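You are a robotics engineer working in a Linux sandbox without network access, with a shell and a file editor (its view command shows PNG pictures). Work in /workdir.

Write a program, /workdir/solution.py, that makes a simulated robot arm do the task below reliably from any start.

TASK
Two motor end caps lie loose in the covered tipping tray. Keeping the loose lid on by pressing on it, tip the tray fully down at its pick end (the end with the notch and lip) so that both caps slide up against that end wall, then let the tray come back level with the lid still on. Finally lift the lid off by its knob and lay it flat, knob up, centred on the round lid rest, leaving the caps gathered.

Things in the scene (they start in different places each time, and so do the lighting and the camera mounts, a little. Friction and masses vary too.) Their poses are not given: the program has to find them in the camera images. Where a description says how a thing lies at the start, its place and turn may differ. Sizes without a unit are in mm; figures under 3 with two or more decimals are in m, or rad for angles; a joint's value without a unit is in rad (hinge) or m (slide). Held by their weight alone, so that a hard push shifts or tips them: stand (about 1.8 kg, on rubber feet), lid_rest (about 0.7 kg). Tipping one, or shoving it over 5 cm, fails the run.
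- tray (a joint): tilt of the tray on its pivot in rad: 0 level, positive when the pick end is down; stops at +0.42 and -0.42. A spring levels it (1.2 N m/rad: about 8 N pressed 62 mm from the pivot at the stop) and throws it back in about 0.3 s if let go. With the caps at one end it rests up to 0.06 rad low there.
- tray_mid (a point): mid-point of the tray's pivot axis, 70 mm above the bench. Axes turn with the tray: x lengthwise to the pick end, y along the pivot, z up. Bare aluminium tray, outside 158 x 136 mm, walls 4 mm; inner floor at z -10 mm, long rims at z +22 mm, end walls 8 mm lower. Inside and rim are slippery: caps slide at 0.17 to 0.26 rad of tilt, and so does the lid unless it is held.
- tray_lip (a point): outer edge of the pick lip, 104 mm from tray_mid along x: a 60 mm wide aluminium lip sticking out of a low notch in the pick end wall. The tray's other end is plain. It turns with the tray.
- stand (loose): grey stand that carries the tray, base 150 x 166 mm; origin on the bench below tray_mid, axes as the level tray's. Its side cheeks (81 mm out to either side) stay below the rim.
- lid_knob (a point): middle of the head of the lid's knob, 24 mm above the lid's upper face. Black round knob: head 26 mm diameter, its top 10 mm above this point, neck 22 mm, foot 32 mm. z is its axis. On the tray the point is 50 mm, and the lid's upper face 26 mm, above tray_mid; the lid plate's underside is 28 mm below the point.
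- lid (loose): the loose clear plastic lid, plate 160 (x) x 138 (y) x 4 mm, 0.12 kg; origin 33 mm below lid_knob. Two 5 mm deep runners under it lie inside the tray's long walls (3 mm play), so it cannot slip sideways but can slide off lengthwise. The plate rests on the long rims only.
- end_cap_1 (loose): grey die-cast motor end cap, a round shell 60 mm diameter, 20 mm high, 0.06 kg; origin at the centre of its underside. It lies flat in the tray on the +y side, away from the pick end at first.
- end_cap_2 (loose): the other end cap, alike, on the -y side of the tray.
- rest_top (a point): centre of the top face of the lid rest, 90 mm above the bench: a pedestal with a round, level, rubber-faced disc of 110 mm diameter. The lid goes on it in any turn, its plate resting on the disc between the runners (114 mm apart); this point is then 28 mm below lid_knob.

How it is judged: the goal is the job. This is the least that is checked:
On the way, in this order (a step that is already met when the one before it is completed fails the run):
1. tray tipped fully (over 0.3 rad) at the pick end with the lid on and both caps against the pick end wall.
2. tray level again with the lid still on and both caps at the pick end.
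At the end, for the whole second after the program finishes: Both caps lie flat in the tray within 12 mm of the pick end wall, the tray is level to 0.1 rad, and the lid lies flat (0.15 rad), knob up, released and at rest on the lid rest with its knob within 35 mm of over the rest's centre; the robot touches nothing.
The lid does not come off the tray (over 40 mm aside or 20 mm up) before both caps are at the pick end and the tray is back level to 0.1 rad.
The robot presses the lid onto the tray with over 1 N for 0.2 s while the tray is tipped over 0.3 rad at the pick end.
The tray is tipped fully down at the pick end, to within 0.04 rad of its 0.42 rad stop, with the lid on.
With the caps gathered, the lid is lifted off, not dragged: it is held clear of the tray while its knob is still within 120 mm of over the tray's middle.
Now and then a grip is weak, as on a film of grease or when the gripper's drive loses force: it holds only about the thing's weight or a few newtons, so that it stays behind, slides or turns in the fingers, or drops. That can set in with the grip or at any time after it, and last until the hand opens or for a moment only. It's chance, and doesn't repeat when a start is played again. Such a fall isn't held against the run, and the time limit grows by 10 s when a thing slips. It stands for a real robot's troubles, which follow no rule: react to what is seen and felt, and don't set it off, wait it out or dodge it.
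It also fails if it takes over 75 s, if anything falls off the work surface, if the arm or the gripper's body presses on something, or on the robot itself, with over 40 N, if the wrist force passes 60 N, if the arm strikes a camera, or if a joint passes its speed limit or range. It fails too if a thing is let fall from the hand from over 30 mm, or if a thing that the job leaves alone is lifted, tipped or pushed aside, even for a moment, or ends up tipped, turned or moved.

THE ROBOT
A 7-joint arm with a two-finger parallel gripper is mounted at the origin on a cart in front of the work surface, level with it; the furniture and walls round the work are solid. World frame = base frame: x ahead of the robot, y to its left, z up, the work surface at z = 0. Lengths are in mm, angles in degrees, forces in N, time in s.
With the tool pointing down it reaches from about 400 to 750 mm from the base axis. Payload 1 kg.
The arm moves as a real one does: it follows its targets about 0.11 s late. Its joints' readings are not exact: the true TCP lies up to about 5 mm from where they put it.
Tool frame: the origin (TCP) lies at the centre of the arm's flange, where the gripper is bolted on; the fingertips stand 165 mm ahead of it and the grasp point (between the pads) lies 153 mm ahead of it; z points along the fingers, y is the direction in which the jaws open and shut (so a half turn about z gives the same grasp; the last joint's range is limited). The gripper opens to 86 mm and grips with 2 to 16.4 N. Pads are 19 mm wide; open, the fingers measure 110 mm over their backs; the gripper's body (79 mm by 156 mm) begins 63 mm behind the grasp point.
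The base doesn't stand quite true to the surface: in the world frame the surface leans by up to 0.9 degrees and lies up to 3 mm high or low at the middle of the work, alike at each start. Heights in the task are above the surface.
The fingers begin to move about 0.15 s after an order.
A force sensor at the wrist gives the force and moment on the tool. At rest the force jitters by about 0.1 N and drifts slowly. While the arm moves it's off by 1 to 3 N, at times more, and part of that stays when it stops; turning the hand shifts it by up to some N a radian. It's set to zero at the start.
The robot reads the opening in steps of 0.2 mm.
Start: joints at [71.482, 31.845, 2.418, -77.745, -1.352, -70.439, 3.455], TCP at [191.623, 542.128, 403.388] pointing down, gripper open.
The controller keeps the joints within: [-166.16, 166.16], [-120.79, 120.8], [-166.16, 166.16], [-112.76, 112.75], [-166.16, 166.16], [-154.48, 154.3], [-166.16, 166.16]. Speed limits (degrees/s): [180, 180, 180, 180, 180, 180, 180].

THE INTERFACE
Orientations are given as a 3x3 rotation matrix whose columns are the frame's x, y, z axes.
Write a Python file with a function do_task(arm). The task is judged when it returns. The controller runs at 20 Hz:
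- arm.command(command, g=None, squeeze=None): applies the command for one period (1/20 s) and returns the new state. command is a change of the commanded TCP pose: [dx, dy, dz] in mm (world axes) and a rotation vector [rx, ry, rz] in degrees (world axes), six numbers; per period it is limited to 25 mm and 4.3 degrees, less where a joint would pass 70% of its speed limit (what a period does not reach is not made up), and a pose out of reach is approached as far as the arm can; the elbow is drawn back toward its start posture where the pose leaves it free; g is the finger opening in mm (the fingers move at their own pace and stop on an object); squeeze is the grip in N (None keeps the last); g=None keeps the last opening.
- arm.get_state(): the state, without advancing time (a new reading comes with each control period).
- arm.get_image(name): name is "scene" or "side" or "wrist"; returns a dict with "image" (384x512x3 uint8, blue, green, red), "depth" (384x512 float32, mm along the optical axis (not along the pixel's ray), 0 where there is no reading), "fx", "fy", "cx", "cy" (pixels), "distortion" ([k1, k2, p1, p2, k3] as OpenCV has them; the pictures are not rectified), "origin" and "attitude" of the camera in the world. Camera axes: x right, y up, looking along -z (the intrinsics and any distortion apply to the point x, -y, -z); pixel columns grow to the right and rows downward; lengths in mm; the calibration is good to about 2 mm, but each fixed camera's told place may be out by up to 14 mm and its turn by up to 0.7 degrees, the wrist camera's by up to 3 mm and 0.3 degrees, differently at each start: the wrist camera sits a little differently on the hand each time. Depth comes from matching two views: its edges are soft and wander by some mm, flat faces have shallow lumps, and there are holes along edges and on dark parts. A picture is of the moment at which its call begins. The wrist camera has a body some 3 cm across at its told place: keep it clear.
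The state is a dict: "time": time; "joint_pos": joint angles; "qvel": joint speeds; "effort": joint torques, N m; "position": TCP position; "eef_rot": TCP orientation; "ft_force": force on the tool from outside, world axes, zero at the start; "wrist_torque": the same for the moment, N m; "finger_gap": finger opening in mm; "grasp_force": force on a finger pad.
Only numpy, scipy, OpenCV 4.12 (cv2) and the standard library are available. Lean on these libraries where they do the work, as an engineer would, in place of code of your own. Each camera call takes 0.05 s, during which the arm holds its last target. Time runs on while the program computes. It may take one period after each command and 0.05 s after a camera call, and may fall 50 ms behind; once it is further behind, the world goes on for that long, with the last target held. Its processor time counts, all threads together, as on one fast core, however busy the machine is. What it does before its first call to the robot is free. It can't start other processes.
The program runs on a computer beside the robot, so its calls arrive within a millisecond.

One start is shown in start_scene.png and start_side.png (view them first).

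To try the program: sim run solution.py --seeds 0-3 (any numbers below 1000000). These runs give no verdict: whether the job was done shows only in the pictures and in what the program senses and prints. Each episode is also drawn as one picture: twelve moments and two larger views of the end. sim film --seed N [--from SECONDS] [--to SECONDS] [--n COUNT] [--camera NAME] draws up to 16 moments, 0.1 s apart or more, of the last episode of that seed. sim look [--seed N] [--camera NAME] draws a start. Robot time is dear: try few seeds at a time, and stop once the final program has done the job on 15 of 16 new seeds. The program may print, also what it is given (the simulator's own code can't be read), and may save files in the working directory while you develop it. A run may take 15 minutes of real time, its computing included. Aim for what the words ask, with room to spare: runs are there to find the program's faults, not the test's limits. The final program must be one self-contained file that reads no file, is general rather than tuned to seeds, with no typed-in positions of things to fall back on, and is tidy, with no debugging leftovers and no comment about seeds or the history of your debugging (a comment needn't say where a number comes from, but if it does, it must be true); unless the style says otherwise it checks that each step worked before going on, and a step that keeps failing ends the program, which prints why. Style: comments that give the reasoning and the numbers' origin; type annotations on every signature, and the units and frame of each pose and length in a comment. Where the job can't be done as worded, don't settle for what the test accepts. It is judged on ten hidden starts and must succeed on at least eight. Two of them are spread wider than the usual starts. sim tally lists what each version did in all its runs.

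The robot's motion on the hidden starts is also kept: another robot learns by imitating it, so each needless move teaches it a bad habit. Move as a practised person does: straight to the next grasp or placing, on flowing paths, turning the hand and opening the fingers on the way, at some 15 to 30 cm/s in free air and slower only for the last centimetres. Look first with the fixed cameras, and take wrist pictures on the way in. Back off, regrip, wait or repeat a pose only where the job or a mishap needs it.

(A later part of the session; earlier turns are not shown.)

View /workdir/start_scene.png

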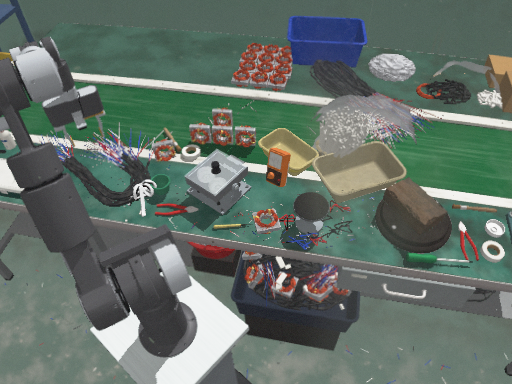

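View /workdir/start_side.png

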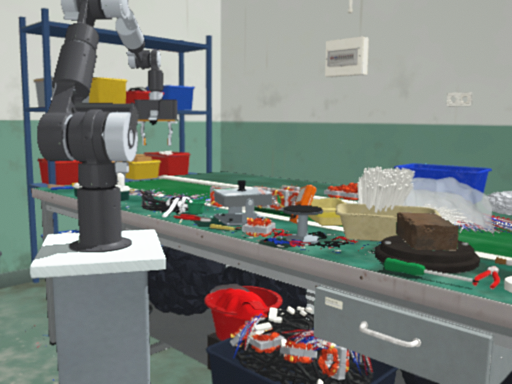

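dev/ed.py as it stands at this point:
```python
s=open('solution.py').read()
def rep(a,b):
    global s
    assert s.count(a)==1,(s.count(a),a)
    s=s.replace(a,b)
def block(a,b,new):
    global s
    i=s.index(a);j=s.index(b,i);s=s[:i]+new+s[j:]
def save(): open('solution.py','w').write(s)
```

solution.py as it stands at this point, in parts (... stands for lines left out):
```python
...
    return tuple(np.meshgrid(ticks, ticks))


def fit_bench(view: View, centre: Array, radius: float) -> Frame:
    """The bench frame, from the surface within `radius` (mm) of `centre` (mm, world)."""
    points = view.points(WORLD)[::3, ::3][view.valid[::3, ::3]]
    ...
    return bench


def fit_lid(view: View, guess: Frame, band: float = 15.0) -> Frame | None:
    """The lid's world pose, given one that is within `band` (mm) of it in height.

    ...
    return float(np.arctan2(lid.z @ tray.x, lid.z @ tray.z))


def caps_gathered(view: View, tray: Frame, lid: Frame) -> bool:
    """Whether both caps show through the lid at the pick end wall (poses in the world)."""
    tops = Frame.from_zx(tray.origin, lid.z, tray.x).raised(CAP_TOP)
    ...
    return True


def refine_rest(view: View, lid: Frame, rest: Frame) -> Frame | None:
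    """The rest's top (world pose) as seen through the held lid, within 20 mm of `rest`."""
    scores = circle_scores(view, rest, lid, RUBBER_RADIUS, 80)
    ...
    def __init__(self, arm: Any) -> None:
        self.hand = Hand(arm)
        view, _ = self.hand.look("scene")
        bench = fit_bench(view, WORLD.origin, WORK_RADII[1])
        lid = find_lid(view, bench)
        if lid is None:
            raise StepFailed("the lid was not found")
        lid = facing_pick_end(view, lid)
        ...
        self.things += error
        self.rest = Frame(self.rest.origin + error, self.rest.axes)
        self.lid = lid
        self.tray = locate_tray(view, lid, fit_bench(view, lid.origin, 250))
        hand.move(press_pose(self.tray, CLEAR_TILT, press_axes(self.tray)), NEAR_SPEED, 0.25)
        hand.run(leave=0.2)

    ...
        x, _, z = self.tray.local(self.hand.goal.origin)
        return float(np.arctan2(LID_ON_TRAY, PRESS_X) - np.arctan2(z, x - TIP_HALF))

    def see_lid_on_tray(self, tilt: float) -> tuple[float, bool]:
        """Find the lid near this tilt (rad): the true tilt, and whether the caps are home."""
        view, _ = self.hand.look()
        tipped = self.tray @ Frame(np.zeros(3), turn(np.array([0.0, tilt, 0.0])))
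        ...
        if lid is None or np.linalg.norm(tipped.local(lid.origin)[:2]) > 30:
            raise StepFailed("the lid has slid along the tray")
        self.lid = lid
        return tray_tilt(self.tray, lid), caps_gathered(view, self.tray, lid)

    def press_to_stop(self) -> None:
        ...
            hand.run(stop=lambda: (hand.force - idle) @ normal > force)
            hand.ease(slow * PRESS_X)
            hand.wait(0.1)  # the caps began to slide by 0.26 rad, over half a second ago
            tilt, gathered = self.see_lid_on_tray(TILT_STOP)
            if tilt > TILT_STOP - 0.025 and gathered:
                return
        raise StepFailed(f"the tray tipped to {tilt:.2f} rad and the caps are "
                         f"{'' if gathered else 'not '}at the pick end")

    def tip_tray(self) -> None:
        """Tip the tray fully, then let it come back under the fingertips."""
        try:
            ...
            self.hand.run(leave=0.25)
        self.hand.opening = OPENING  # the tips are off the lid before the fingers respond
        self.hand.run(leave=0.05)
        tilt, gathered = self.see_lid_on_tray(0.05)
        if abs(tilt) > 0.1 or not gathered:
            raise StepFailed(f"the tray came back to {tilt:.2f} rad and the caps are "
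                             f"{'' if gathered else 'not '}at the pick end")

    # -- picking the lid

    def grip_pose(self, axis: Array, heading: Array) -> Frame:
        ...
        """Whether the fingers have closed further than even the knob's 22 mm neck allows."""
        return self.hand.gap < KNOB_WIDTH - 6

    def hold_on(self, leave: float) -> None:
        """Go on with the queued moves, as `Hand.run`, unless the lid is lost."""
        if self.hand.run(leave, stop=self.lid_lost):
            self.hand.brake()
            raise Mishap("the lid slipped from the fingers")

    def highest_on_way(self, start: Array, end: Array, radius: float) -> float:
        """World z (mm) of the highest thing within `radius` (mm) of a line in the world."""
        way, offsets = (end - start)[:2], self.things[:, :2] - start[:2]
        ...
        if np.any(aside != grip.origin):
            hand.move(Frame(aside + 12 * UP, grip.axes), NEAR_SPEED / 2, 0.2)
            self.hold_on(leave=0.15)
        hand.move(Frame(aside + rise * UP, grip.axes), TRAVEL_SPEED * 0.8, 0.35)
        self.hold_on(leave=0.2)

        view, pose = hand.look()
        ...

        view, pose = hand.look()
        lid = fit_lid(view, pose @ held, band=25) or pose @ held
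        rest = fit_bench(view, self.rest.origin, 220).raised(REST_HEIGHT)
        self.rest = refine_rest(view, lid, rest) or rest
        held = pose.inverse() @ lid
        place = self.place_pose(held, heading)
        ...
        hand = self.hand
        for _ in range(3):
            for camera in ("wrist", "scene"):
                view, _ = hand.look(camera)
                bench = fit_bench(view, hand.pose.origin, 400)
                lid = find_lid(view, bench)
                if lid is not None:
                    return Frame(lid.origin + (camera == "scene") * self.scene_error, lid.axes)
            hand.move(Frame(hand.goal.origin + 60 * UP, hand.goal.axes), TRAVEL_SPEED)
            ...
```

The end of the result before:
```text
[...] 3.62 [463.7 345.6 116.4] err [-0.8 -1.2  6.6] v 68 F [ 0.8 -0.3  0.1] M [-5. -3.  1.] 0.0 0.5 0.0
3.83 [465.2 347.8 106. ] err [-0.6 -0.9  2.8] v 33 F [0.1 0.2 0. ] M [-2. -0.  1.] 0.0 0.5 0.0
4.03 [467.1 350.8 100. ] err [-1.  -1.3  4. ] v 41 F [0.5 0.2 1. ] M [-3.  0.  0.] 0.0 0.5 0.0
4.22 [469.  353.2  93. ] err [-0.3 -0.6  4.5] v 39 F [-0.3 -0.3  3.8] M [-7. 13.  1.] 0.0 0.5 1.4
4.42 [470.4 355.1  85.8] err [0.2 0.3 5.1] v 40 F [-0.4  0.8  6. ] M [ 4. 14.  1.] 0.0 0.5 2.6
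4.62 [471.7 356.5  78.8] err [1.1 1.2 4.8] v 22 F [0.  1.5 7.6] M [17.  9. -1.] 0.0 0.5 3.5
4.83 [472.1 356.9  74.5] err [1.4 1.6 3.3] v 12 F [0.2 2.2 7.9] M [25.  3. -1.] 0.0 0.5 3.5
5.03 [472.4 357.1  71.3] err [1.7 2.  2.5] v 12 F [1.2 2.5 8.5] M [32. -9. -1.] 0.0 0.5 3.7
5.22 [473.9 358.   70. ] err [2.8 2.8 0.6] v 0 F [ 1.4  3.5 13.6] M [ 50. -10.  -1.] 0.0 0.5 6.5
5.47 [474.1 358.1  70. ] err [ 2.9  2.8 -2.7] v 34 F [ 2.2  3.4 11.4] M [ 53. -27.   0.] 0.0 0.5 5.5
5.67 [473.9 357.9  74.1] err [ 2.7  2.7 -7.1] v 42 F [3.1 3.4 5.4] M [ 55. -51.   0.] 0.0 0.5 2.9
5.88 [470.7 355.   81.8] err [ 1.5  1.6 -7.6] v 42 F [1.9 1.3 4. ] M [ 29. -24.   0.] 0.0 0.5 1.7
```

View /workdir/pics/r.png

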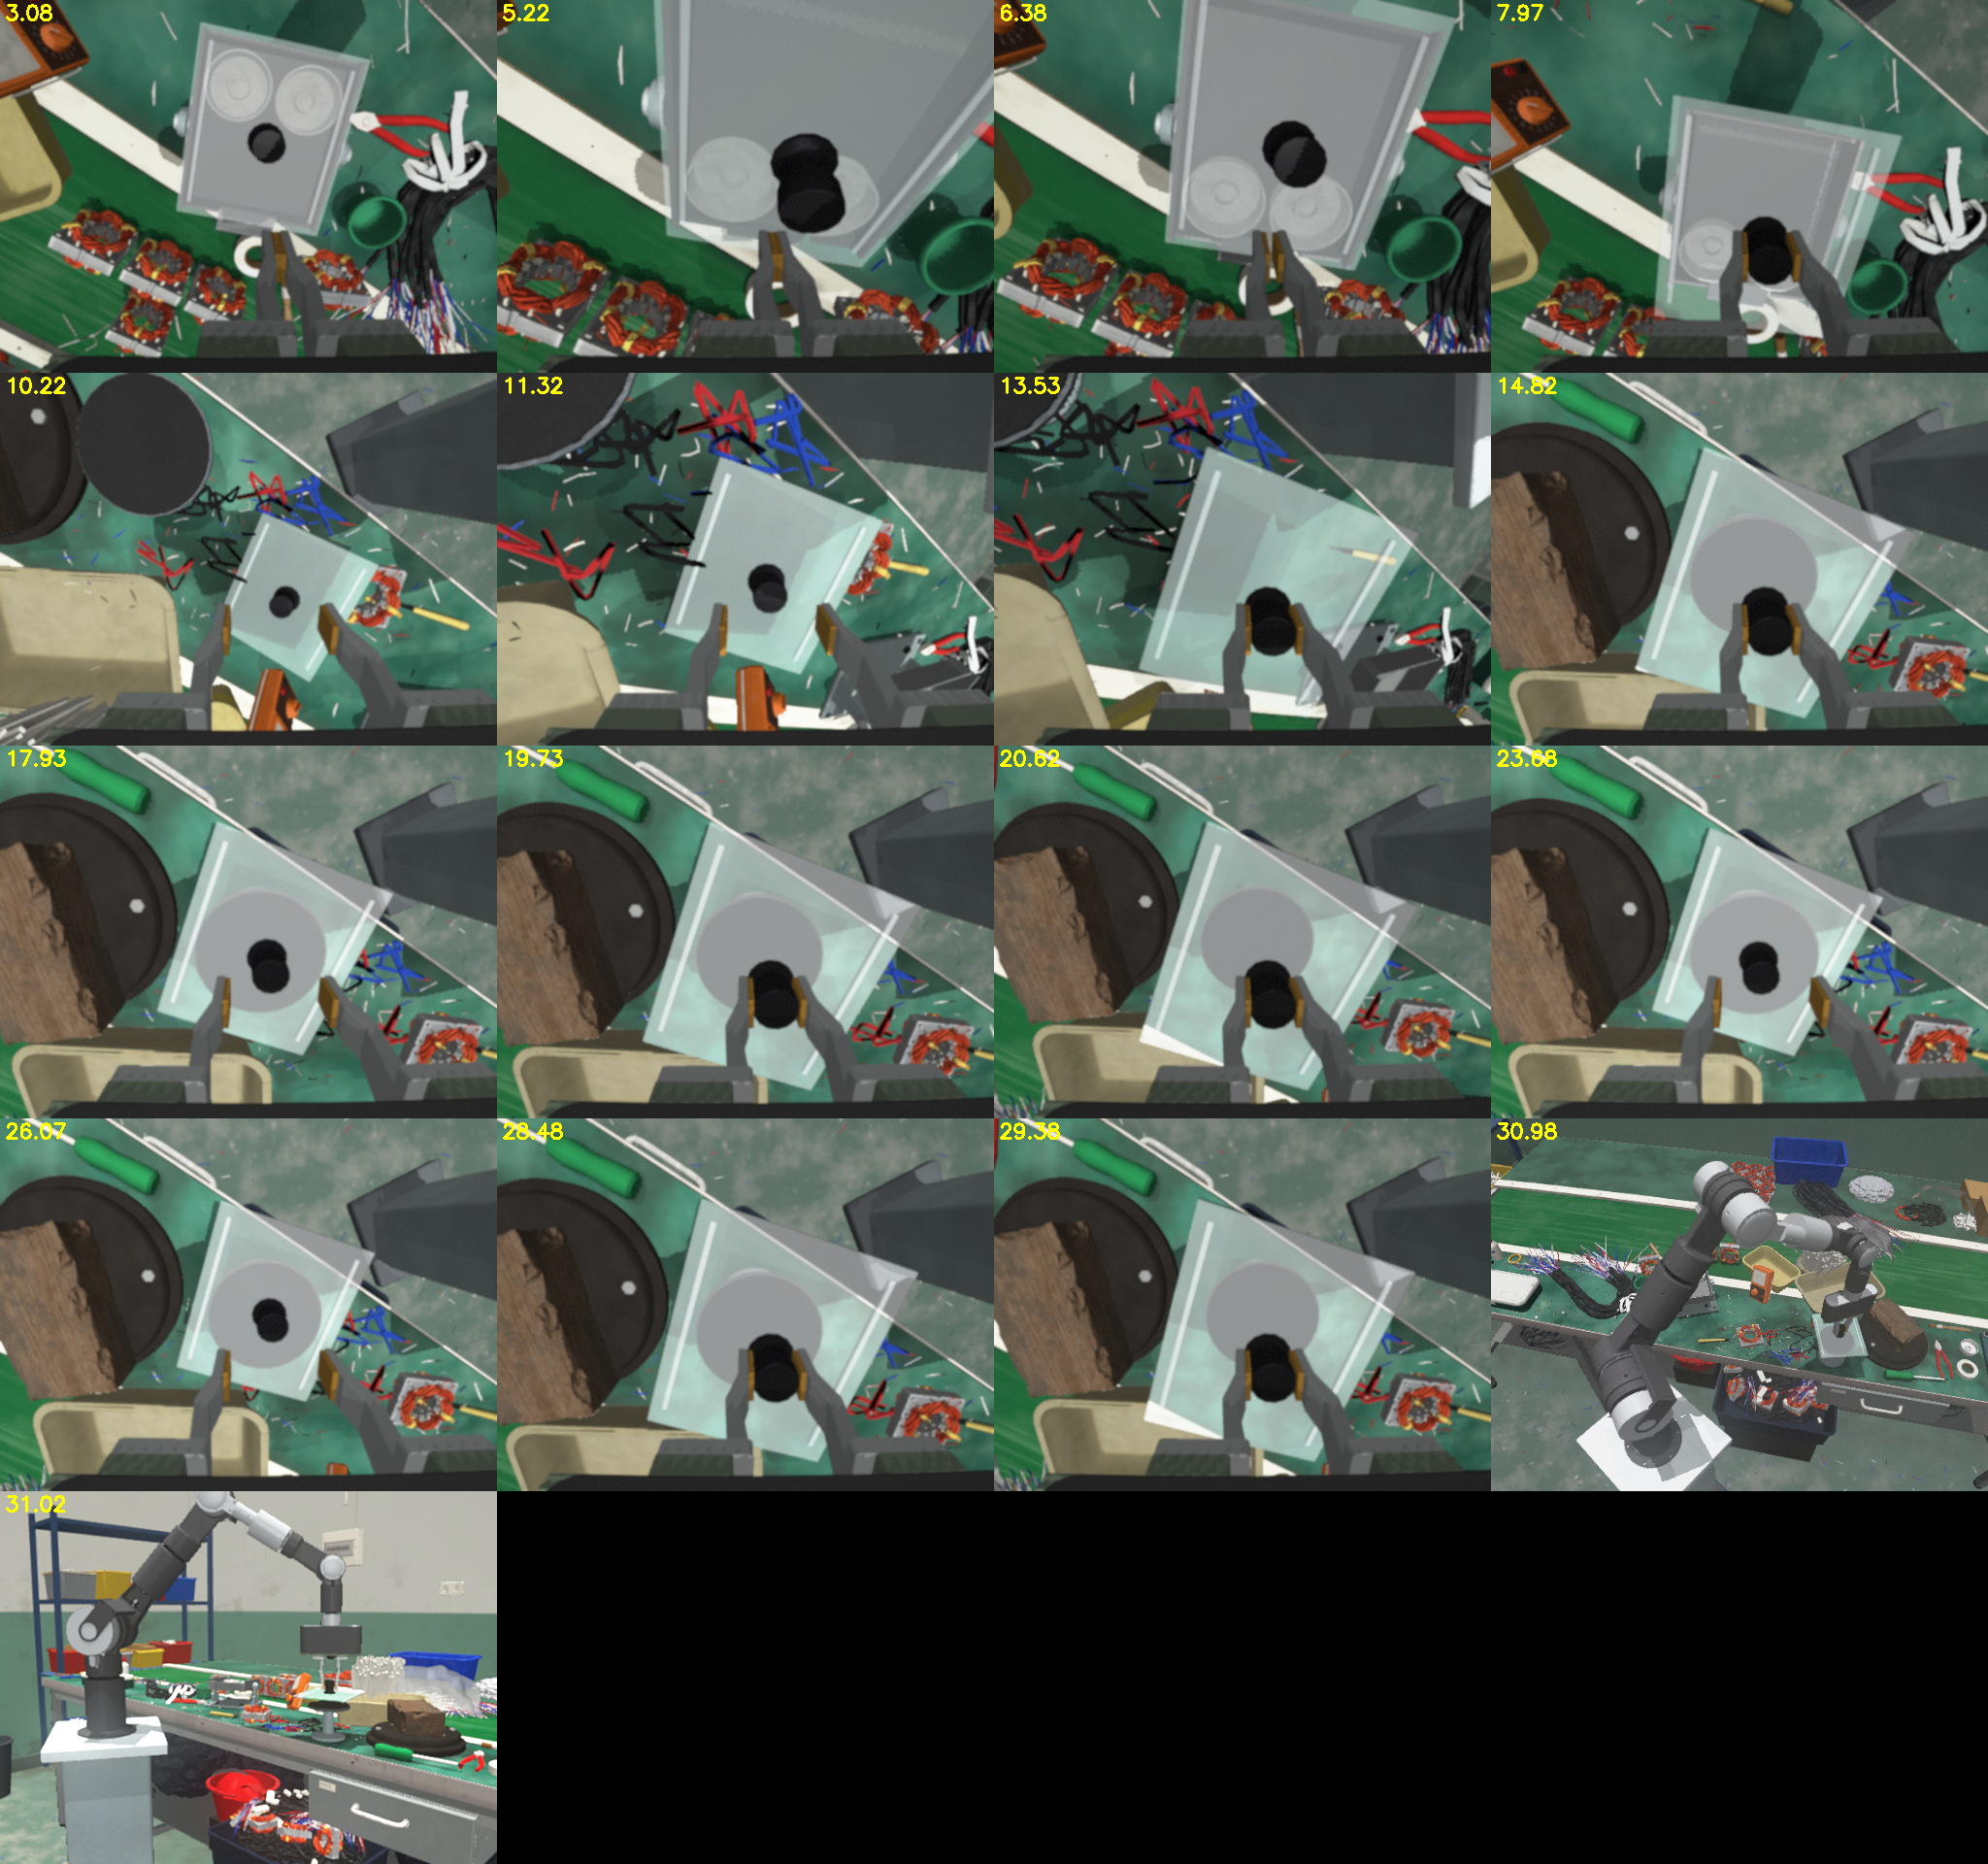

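```bash
cd /workdir; python3 - <<'E'
import sys;sys.path.insert(0,'dev')
import ed
from ed import rep,block,save
block("def fit_bench","def fit_lid",'''def fit_bench(view: View, guess: Frame, radius: float, band: float) -> Frame | None:
    """The bench frame (world), from the surface within `radius` (mm) of the guess's origin
    and `band` (mm) of its plane. A narrow band keeps flat-topped clutter out."""
    points = view.points(guess)[::3, ::3][view.valid[::3, ::3]]
    near = (np.hypot(points[:, 0], points[:, 1]) < radius) & (np.abs(points[:, 2]) < band)
    points = thinned(points[near], 3000)
    counts, edges = np.histogram(points[:, 2], bins=np.arange(-band, band + 1, 4))
    bench = fit_plane(guess.parent(points), guess.raised(edges[counts.argmax()] + 2),
                      (8, 5, 4, 3, 2.5))
    # The surface leans by under 1 degree and a camera errs by less than that again.
    return bench if bench is not None and lean(bench.z) < np.radians(2.5) else None


''')
rep('''        bench = fit_bench(view, WORLD.origin, WORK_RADII[1])
        lid = find_lid(view, bench)
''','''        # The surface's lean and height and this camera's errors add up to under 40 mm.
        bench = fit_bench(view, WORLD, WORK_RADII[1], 40)
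        if bench is None:
            raise StepFailed("the work surface was not found")
        lid = find_lid(view, bench)
''')
rep('''        self.tray = locate_tray(view, lid, fit_bench(view, lid.origin, 250))
''','''        bench = Frame(lid.origin - (RIM_HEIGHT + PLATE) * UP, np.eye(3))
        self.tray = locate_tray(view, lid, fit_bench(view, bench, 250, 10) or bench)
''')
rep('''        rest = fit_bench(view, self.rest.origin, 220).raised(REST_HEIGHT)
''','''        bench = self.rest.raised(-REST_HEIGHT)
        rest = (fit_bench(view, bench, 220, 14) or bench).raised(REST_HEIGHT)
''')
rep('''                view, _ = hand.look(camera)
                bench = fit_bench(view, hand.pose.origin, 400)
                lid = find_lid(view, bench)
''','''                lid = find_lid(hand.look(camera)[0], self.rest.raised(-REST_HEIGHT))
''')
block("def caps_gathered","def refine_rest",'''def caps_at_wall(view: View, tray: Frame, lid: Frame) -> list[bool | None]:
    """For each cap, whether it shows through the lid at the pick end wall; None if it does
    not show clearly, as when the knob hides it. Poses in the world."""
    tops = Frame.from_zx(tray.origin, lid.z, tray.x).raised(CAP_TOP)
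    scores = circle_scores(view, tops, lid, CAP_RADIUS, 90)
    x, y = plan_grid(90)
    verdicts: list[bool | None] = []
    for side in (32, -32):  # mm, tray frame y of each cap's lane
        lane = (np.abs(y - side) < 8) & (np.abs(x) < CAP_HOME + 8)
        best = scores[lane].argmax()
        verdicts.append(bool(x[lane][best] > CAP_HOME - 8) if scores[lane][best] > 0.35 else None)
    return verdicts


''')
rep('''-> tuple[float, bool]:
        """Find the lid near this tilt (rad): the true tilt, and whether the caps are home."""''','''-> tuple[float, list[bool | None]]:
        """Find the lid near this tilt (rad): the true tilt, and which caps are at the wall."""''')
rep("caps_gathered(view, self.tray, lid)","caps_at_wall(view, self.tray, lid)")
block("            tilt, gathered = self.see_lid_on_tray(TILT_STOP)","    def tip_tray",'''            tilt, caps = self.see_lid_on_tray(TILT_STOP)
            if tilt > TILT_STOP - 0.025 and False not in caps:
                return
        raise StepFailed(f"the tray tips to {tilt:.2f} rad; caps at the pick end: {caps}")

''')
block("        tilt, gathered = self.see_lid_on_tray(0.05)","    # -- picking",'''        tilt, caps = self.see_lid_on_tray(0.05)
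        # A hidden cap still tells by its weight: only both together hold the pick end this low.
        gathered = all(caps) or (False not in caps and tilt > 0.045)
        if abs(tilt) > 0.1 or not gathered:
            raise StepFailed(f"the tray comes back to {tilt:.2f} rad; caps at the pick end: {caps}")

''')
block("    def hold_on","    def highest_on_way",'''    def hold_on(self, leave: float, firmly: bool = False) -> None:
        """Go on with the queued moves, as `Hand.run`, unless the lid is lost.

        With `firmly`, a weak grip stops them too. That suits the lift, when the lid can
        still go back where it lay; further on, the rest is the best place to make for.
        """
        hand = self.hand
        if hand.run(leave, stop=lambda: self.lid_lost() or (firmly and not hand.grip_firm())):
            hand.brake()
            raise Mishap("the lid slipped from the fingers" if self.lid_lost()
                         else "the grip went weak")

''')
rep("TRAVEL_SPEED * 0.8, 0.35)\n        self.hold_on(leave=0.2)","TRAVEL_SPEED * 0.8, 0.35)\n        self.hold_on(leave=0.2, firmly=True)")
save()
E
sed -n '/^class Job/,$p' solution.py
```

```text
class Job:
    """The steps of the job and what they learn about the scene."""

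    def __init__(self, arm: Any) -> None:
        self.hand = Hand(arm)
        view, _ = self.hand.look("scene")
        # The surface's lean and height and this camera's errors add up to under 40 mm.
        bench = fit_bench(view, WORLD, WORK_RADII[1], 40)
        if bench is None:
            raise StepFailed("the work surface was not found")
        lid = find_lid(view, bench)
        if lid is None:
            raise StepFailed("the lid was not found")
        lid = facing_pick_end(view, lid)
        self.scene_lid = lid.origin  # mm, world as the scene camera has it
        self.scene_error = np.zeros(3)  # mm, world: to add to that camera's points

        def on_bench(points: Array) -> Array:
            """World points (mm) with their height over the bench as z, which takes
            the camera's error in height out."""
            return np.concatenate([points[..., :2], bench.local(points)[..., 2:]], axis=-1)

        self.lid = Frame.from_zx(on_bench(lid.origin), UP, lid.x)  # world
        self.tray = self.lid.raised(-LID_ON_TRAY)  # world, as if level
        self.rest = Frame(on_bench(find_rest(view, bench)), np.eye(3))  # world
        things = on_bench(view.points(WORLD)[in_reach(view, bench)])
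        # The lid will not stay where it is; the tray under it will.
        things[box_distance(self.lid.local(things)[:, :2], LID_HALF) < 5, 2] = RIM_HEIGHT
        self.blocked: list[Frame] = []  # world poses on the knob that the hand could not reach
        self.things = things[things[:, 2] > 25]  # mm, world: all that could be in the way

    def run(self) -> None:
        """Do the job."""
        self.reach_tray()
        self.tip_tray()
        for attempt in range(LID_TRIES):
            try:
                if attempt == 0:
                    self.slide_round_knob()
                else:
                    self.free_hand()
                    self.lid = self.search_lid()
                    if self.lid_placed():
                        return
                    self.reach_loose_lid()
                self.grip_knob()
                self.lay_down(self.carry(self.lift()))
                if self.lid_placed():
                    return
                raise Mishap("the lid does not lie flat and centred on the rest")
            except Mishap as mishap:
                print(f"{self.hand.state['time']:.1f} s: {mishap}")
        raise StepFailed(f"the lid was not on its rest after {LID_TRIES} picks")

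    # -- tipping

    def reach_tray(self) -> None:
        """Go to just above the pressing point, measuring the tray on the way down."""
        hand = self.hand
        hand.opening = 0.0
        touch = press_pose(self.tray, CLEAR_TILT, press_axes(self.tray))
        # From 80 mm up the wrist camera sees the whole lid, the lip and the pivot's ends.
        hand.move(touch.raised(-80), TRAVEL_SPEED)
        hand.run(leave=0.35)
        hand.move(touch, NEAR_SPEED * 0.8)
        hand.run(leave=0.7)

        view, _ = hand.look()
        lid = fit_lid(view, self.lid)
        if lid is None:
            raise StepFailed("the wrist camera does not see the lid on the tray")
        lid = facing_pick_end(view, lid)
        if lid.x @ self.lid.x < 0:
            raise StepFailed("the cameras disagree about the pick end")
        # The scene camera's error is much the same for everything it saw.
        self.scene_error = lid.origin - self.scene_lid
        error = lid.origin - self.lid.origin  # mm, world: with the height already put right
        self.things += error
        self.rest = Frame(self.rest.origin + error, self.rest.axes)
        self.lid = lid
        bench = Frame(lid.origin - (RIM_HEIGHT + PLATE) * UP, np.eye(3))
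        self.tray = locate_tray(view, lid, fit_bench(view, bench, 250, 10) or bench)
        hand.move(press_pose(self.tray, CLEAR_TILT, press_axes(self.tray)), NEAR_SPEED, 0.25)
        hand.run(leave=0.2)

    def follow_arc(self, start: float, end: float, rate: float, ramp: float) -> None:
        """Queue the fingertips' arc between two tilts (rad) at `rate` (rad/s)."""
        tilts = start + (end - start) * np.cumsum(np.r_[0, progress(abs(end - start) / rate, ramp)])
        path = [press_pose(self.tray, tilt, TOOL_DOWN).origin for tilt in tilts]
        self.hand.add(np.pad(np.diff(path, axis=0), ((0, 0), (0, 3))))

    def goal_tilt(self) -> float:
        """The tilt (rad) on the arc at which the hand's queued moves end."""
        x, _, z = self.tray.local(self.hand.goal.origin)
        return float(np.arctan2(LID_ON_TRAY, PRESS_X) - np.arctan2(z, x - TIP_HALF))

    def see_lid_on_tray(self, tilt: float) -> tuple[float, list[bool | None]]:
        """Find the lid near this tilt (rad): the true tilt, and which caps are at the wall."""
        view, _ = self.hand.look()
        tipped = self.tray @ Frame(np.zeros(3), turn(np.array([0.0, tilt, 0.0])))
        lid = fit_lid(view, tipped.raised(LID_ON_TRAY))
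        if lid is None or np.linalg.norm(tipped.local(lid.origin)[:2]) > 30:
            raise StepFailed("the lid has slid along the tray")
        self.lid = lid
        return tray_tilt(self.tray, lid), caps_at_wall(view, self.tray, lid)

    def press_to_stop(self) -> None:
        """Press the tray down until it is felt and seen at its stop with the caps home."""
        hand = self.hand
        normal = self.tray.axes @ [np.sin(TILT_STOP), 0.0, np.cos(TILT_STOP)]  # world
        idle, slow = hand.force, 0.2  # N, world; rad/s
        self.follow_arc(CLEAR_TILT, TILT_STOP - 0.06, 0.7, 0.25)
        hand.run(leave=0.15)
        for force in (STOP_FORCE, STOP_FORCE + 2.5, STOP_FORCE + 5):
            # The arm gives under load, so the target may have to go well past the stop.
            self.follow_arc(self.goal_tilt(), TILT_STOP + 0.2, slow, 0.1)
            hand.run(stop=lambda: (hand.force - idle) @ normal > force)
            hand.ease(slow * PRESS_X)
            hand.wait(0.1)  # the caps began to slide by 0.26 rad, over half a second ago
            tilt, caps = self.see_lid_on_tray(TILT_STOP)
            if tilt > TILT_STOP - 0.025 and False not in caps:
                return
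        raise StepFailed(f"the tray tips to {tilt:.2f} rad; caps at the pick end: {caps}")

    def tip_tray(self) -> None:
        """Tip the tray fully, then let it come back under the fingertips."""
        try:
            self.press_to_stop()
        finally:  # also after a failure: let go, the spring would throw the lid off
            self.follow_arc(self.goal_tilt(), CLEAR_TILT, 0.7, 0.25)
            self.hand.run(leave=0.25)
        self.hand.opening = OPENING  # the tips are off the lid before the fingers respond
        self.hand.run(leave=0.05)
        tilt, caps = self.see_lid_on_tray(0.05)
        # A hidden cap still tells by its weight: only both together hold the pick end this low.
        gathered = all(caps) or (False not in caps and tilt > 0.045)
        if abs(tilt) > 0.1 or not gathered:
            raise StepFailed(f"the tray comes back to {tilt:.2f} rad; caps at the pick end: {caps}")

    # -- picking the lid

    def grip_pose(self, axis: Array, heading: Array) -> Frame:
        """World pose of the hand on the knob: it comes in against `axis` and has its x axis
        towards `heading` (unit vectors, world frame)."""
        head = self.lid.parent([0.0, 0.0, KNOB_HEAD])  # mm, world
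        return Frame.from_zx(head - (KNOB_HEAD - GRIP_Z) * axis, -axis, heading)

    def slide_round_knob(self) -> None:
        """From the pressing point the open fingers pass level to either side of the knob."""
        hand = self.hand
        # Once on their way, the fingers are fully open before they reach the knob.
        if hand.gap < 8 and not hand.wait(0.6, until=lambda: hand.gap >= 8):
            raise StepFailed("the fingers do not open")
        hand.move(self.grip_pose(self.lid.z, hand.goal.x), NEAR_SPEED, 0.3)
        hand.run(leave=0.1)

    def grip_knob(self) -> None:
        """Shut the fingers and check that they hold something of the head's width."""
        hand = self.hand
        hand.opening = 0.0
        gaps = [hand.gap]

        def settled() -> bool:
            """The fingers have closed in and stand still."""
            gaps.append(hand.gap)
            return gaps[-1] < KNOB_WIDTH + 8 and abs(gaps[-1] - gaps[-2]) < 0.5

        if not hand.wait(1.2, until=settled) or self.lid_lost():
            raise Mishap("the fingers missed the knob")
        if not hand.grip_firm() and not hand.wait(0.2, until=hand.grip_firm):
            raise Mishap("the grip is weak")

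    def lid_lost(self) -> bool:
        """Whether the fingers have closed further than even the knob's 22 mm neck allows."""
        return self.hand.gap < KNOB_WIDTH - 6

    def hold_on(self, leave: float, firmly: bool = False) -> None:
        """Go on with the queued moves, as `Hand.run`, unless the lid is lost.

        With `firmly`, a weak grip stops them too. That suits the lift, when the lid can
        still go back where it lay; further on, the rest is the best place to make for.
        """
        hand = self.hand
        if hand.run(leave, stop=lambda: self.lid_lost() or (firmly and not hand.grip_firm())):
            hand.brake()
            raise Mishap("the lid slipped from the fingers" if self.lid_lost()
                         else "the grip went weak")

    def highest_on_way(self, start: Array, end: Array, radius: float) -> float:
        """World z (mm) of the highest thing within `radius` (mm) of a line in the world."""
        way, offsets = (end - start)[:2], self.things[:, :2] - start[:2]
        along = np.clip(offsets @ way / max(way @ way, 1.0), 0.0, 1.0)
        heights = self.things[np.linalg.norm(offsets - np.outer(along, way), axis=1) < radius, 2]
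        # The fifth highest point, since single depth readings stray.
        return float(np.sort(np.r_[np.zeros(5), heights])[-5])

    def way_out(self) -> Array:
        """The least level shift (mm, world) after which nothing overhangs the lid.

        It is zero on the tray, but a fallen lid may lie under the rest's disc or the lip.
        """
        near = self.things[np.linalg.norm(self.things - self.lid.origin, axis=1) < 200]
        up = UP @ self.lid.axes  # lid frame
        for distance in (0.0, 15.0, 30.0, 45.0, 60.0):
            options = []
            for direction in turns_by_size():
                shift = turn(direction * UP) @ [distance, 0.0, 0.0]
                points = self.lid.local(near - shift)
                points = points[points[:, 2] > 12]  # mm: more than the scene camera's error
                below = points - np.outer(points[:, 2] / up[2], up)  # plumb, on the plate
                options.append((np.sum(box_distance(below[:, :2], LID_HALF) < 5), shift))
                if distance == 0:
                    break
            overhanging, shift = min(options, key=lambda option: option[0])
            if overhanging < 5:
                return shift
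        return np.zeros(3)

    def lift(self) -> Frame:
        """Lift the lid straight up to its carrying height; its pose in the hand frame."""
        hand = self.hand
        grip = hand.goal
        expected = hand.pose.inverse() @ self.lid
        height = max(self.highest_on_way(self.lid.origin, self.rest.origin, LID_REACH + 15),
                     self.rest.origin[2]) + HEADROOM + LID_DEPTH  # mm, world z of the lid
        rise = max(height - self.lid.origin[2], HEADROOM)
        aside = grip.origin + self.way_out()
        if np.any(aside != grip.origin):
            hand.move(Frame(aside + 12 * UP, grip.axes), NEAR_SPEED / 2, 0.2)
            self.hold_on(leave=0.15)
        hand.move(Frame(aside + rise * UP, grip.axes), TRAVEL_SPEED * 0.8, 0.35)
        self.hold_on(leave=0.2, firmly=True)

        view, pose = hand.look()
        lid = fit_lid(view, pose @ expected, band=20)
        held = None if lid is None else pose.inverse() @ lid
        # Slid by over 12 mm, the knob has less than its head's upper half between the pads.
        if held is None or held.origin[2] > expected.origin[2] + 12:
            raise Mishap("the lid did not come up with the hand")
        return held

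    # -- placing the lid

    def place_pose(self, held: Frame, heading: Array) -> Frame:
        """World pose of the hand that has the lid (`held`, hand frame) flat and centred
        on the rest, with the lid's length towards `heading` (world)."""
        lid = Frame.from_zx(self.rest.origin, self.rest.z, heading).raised(PLATE)
        return lid @ held.inverse()

    def choose_heading(self, held: Frame) -> Array:
        """The least turn of the lid that keeps it 25 mm from the rest's tall neighbours,
        or else the roomiest one; the lid's x axis, world frame."""
        x, y, z = self.rest.local(self.things).T
        radius = np.hypot(x, y)
        tall = self.things[(radius > REST_RADIUS + 20) & (radius < LID_REACH + 40) & (z > -12)]
        options = []
        for change in turns_by_size():
            heading = turn(change * UP) @ (self.hand.goal @ held).x
            pose = self.place_pose(held, heading)
            if abs(twist(pose)) < MAX_TWIST and abs(
                    pose_vector(pose)[5] - pose_vector(self.hand.goal)[5] - change) < np.pi:
                room = box_distance((pose @ held).local(tall)[:, :2], LID_HALF).min(initial=25.0)
                options.append((room, heading))
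        return max(options, key=lambda option: option[0])[1]

    def carry(self, held: Frame) -> Frame:
        """Carry the lid (`held`, hand frame) over the rest and start down; its new pose
        in the hand frame.

        The runners leave 2 mm on each side of the disc. One picture shows both lid
        and disc, so the errors of the camera's mount and of the joints cancel.
        """
        hand = self.hand
        heading = self.choose_heading(held)
        place = self.place_pose(held, heading)
        hand.move(Frame(np.r_[place.origin[:2], hand.goal.origin[2]], place.axes), TRAVEL_SPEED)
        self.hold_on(leave=0.2)
        hand.move(Frame(place.origin + HEADROOM * UP, place.axes), NEAR_SPEED, 0.25)
        self.hold_on(leave=0.25)

        view, pose = hand.look()
        lid = fit_lid(view, pose @ held, band=25) or pose @ held
        bench = self.rest.raised(-REST_HEIGHT)
        rest = (fit_bench(view, bench, 220, 14) or bench).raised(REST_HEIGHT)
        self.rest = refine_rest(view, lid, rest) or rest
        held = pose.inverse() @ lid
        place = self.place_pose(held, heading)
        # The runners hang 5 mm below the plate and must be in line before they get there.
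        hand.move(Frame(place.origin + 9 * UP, place.axes), NEAR_SPEED, 0.2)
        self.hold_on(leave=0.1)
        return held

    def feel_down(self, depth: float, speed: float) -> bool:
        """Lower the held lid by up to `depth` (mm) at `speed` (mm/s); True once it is borne."""
        hand = self.hand
        forces = [hand.force[2]]

        def borne() -> bool:
            """The lid's 1.2 N are off the hand and it pushes by more than the sensor's noise."""
            forces.append(hand.force[2])
            return forces[-1] - np.median(forces) > 3.0

        hand.move(Frame(hand.goal.origin - depth * UP, hand.goal.axes), speed, 0.1)
        stopped = hand.run(stop=lambda: borne() or self.lid_lost())
        if stopped:
            hand.ease(speed)
        return stopped

    def let_go(self, rise: float) -> None:
        """Open the fingers and draw the hand back by `rise` (mm) along them."""
        hand = self.hand
        hand.opening = OPENING
        if not hand.wait(1.0, until=lambda: hand.gap > KNOB_WIDTH + 6):
            raise StepFailed("the fingers do not open")
        hand.move(hand.goal.raised(-rise), NEAR_SPEED, 0.3)
        hand.run()

    def lay_down(self, held: Frame) -> None:
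        """Lower the lid (`held`, hand frame) until the rest bears it, leave it, and see
        how it lies."""
        if not self.feel_down(22.0, TOUCH_SPEED):
            raise Mishap("the rest was not felt under the lid")
        heading = (self.hand.pose @ held).x
        self.let_go(60.0)
        expected = Frame.from_zx(self.rest.origin, self.rest.z, heading).raised(PLATE)
        lid = fit_lid(self.hand.look()[0], expected)
        if lid is None:
            raise Mishap("the lid is not on the rest")
        self.lid = lid

    def lid_placed(self) -> bool:
        """Whether the lid, as last seen, has its plate on the disc and is centred."""
        x, y, z = self.rest.local(self.lid.origin)
        offset, tilt = np.hypot(x, y), lean(self.lid.z, self.rest.z)
        # A runner on the disc would tilt the lid by 5 / 112 = 0.045 rad.
        placed = offset < 12 and abs(z - PLATE) < 10 and tilt < 0.03
        if placed:
            print(f"done: the lid lies {offset:.1f} mm off centre, tilted {tilt:.3f} rad")
        return placed

    # -- after a mishap

    def search_lid(self) -> Frame:
        """The loose lid's world pose: by the wrist camera, the scene's, or from higher up."""
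        hand = self.hand
        for _ in range(3):
            for camera in ("wrist", "scene"):
                lid = find_lid(hand.look(camera)[0], self.rest.raised(-REST_HEIGHT))
                if lid is not None:
                    return Frame(lid.origin + (camera == "scene") * self.scene_error, lid.axes)
            hand.move(Frame(hand.goal.origin + 60 * UP, hand.goal.axes), TRAVEL_SPEED)
            hand.run()
        raise StepFailed("the lid was not found lying knob up")

    def choose_grip(self) -> Frame:
        """The hand's world pose on the loose lid's knob: room for the hand, jaws square to
        the knob, and little turn. The hand may follow the knob's lean, by up to 30 degrees."""
        x, y, z = self.lid.local(self.things).T
        near = thinned(self.things[(np.hypot(x, y) < 200) & (z > GRIP_Z)], 1500)
        slope = np.cross(UP, self.lid.z)
        slope *= min(lean(self.lid.z), np.radians(30)) / max(float(np.linalg.norm(slope)), 1e-9)
        now = self.hand.goal
        options = []
        for share, change in product((1.0, 0.5, 0.0), turns_by_size()):
            pose = self.grip_pose(turn(share * slope) @ UP, turn(change * UP) @ now.x)
            if abs(twist(pose)) > MAX_TWIST or any(
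                    lean(pose.x, other.x) < 0.5 for other in self.blocked):
                continue
            local = pose.local(near)
            room = min(box_distance(local - centre, np.array(half)).min(initial=25.0)
                       for centre, half in HAND_BOXES)
            # In mm of room: 1 for 0.25 rad of turn or of lean not followed, 8 for 0.1 rad of skew.
            effort = abs(pose_vector(pose)[5] - pose_vector(now)[5]) + lean(-pose.z, self.lid.z)
            options.append((room - 4 * effort - 80 * abs(pose.axes[:, 1] @ self.lid.z), pose))
        return max(options, key=lambda option: option[0])[1]

    def free_hand(self) -> None:
        """Open the hand, first setting down whatever is still in it."""
        hand = self.hand
        if hand.opening == OPENING:
            return
        if not self.lid_lost() and hand.gap < KNOB_WIDTH + 8:
            self.feel_down(hand.goal.origin[2] - GRIP_Z, 2.5 * TOUCH_SPEED)
            if not self.lid_lost():
                self.let_go(35.0)  # far enough to see the knob past the fingers
                return
        hand.opening = OPENING
        hand.wait(0.6)  # the fingers open and a fallen lid stops bouncing
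        hand.resync()

    def reach_loose_lid(self) -> None:
        """Go down to the knob of the lid where it has come to lie."""
        hand = self.hand
        grip = self.choose_grip()
        turned = max(lean(grip.x, hand.goal.x), lean(grip.z, hand.goal.z))  # rad
        if np.hypot(*grip.local(hand.goal.origin)[:2]) > 10 or turned > 0.2:
            above = grip.raised(-50).origin  # mm, world
            safe = max(self.highest_on_way(hand.goal.origin, above, 60) + 20, above[2],
                       self.lid.origin[2] + KNOB_TOP + 20)  # mm, world z of the fingertips
            if hand.goal.origin[2] < safe:
                hand.move(Frame(np.r_[hand.goal.origin[:2], safe], hand.goal.axes), NEAR_SPEED)
                hand.run(leave=0.25)
            hand.move(Frame(np.r_[above[:2], safe], grip.axes), TRAVEL_SPEED)
            hand.run(leave=0.25)
            hand.move(grip.raised(-50), TRAVEL_SPEED * 0.8, 0.3)
            hand.run(leave=0.15)
            self.lid = fit_lid(hand.look()[0], self.lid, band=25) or self.lid
            grip = self.grip_pose(-grip.z, grip.x)
        # Slowly and feeling the way, as the cameras have not seen the clutter from all sides.
        idle = hand.force
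        hand.move(grip, 3 * TOUCH_SPEED, 0.2)
        if hand.run(stop=lambda: np.linalg.norm(hand.force - idle) > 7):
            hand.back_off()
            self.blocked.append(grip)
            raise Mishap("something is in the way of the knob")


def do_task(arm: Any) -> None:
    """Gather the caps by tipping the covered tray, then lay the lid on its rest."""
    try:
        Job(arm).run()
    except (StepFailed, Mishap) as reason:
        print(f"stopped: {reason}")
```

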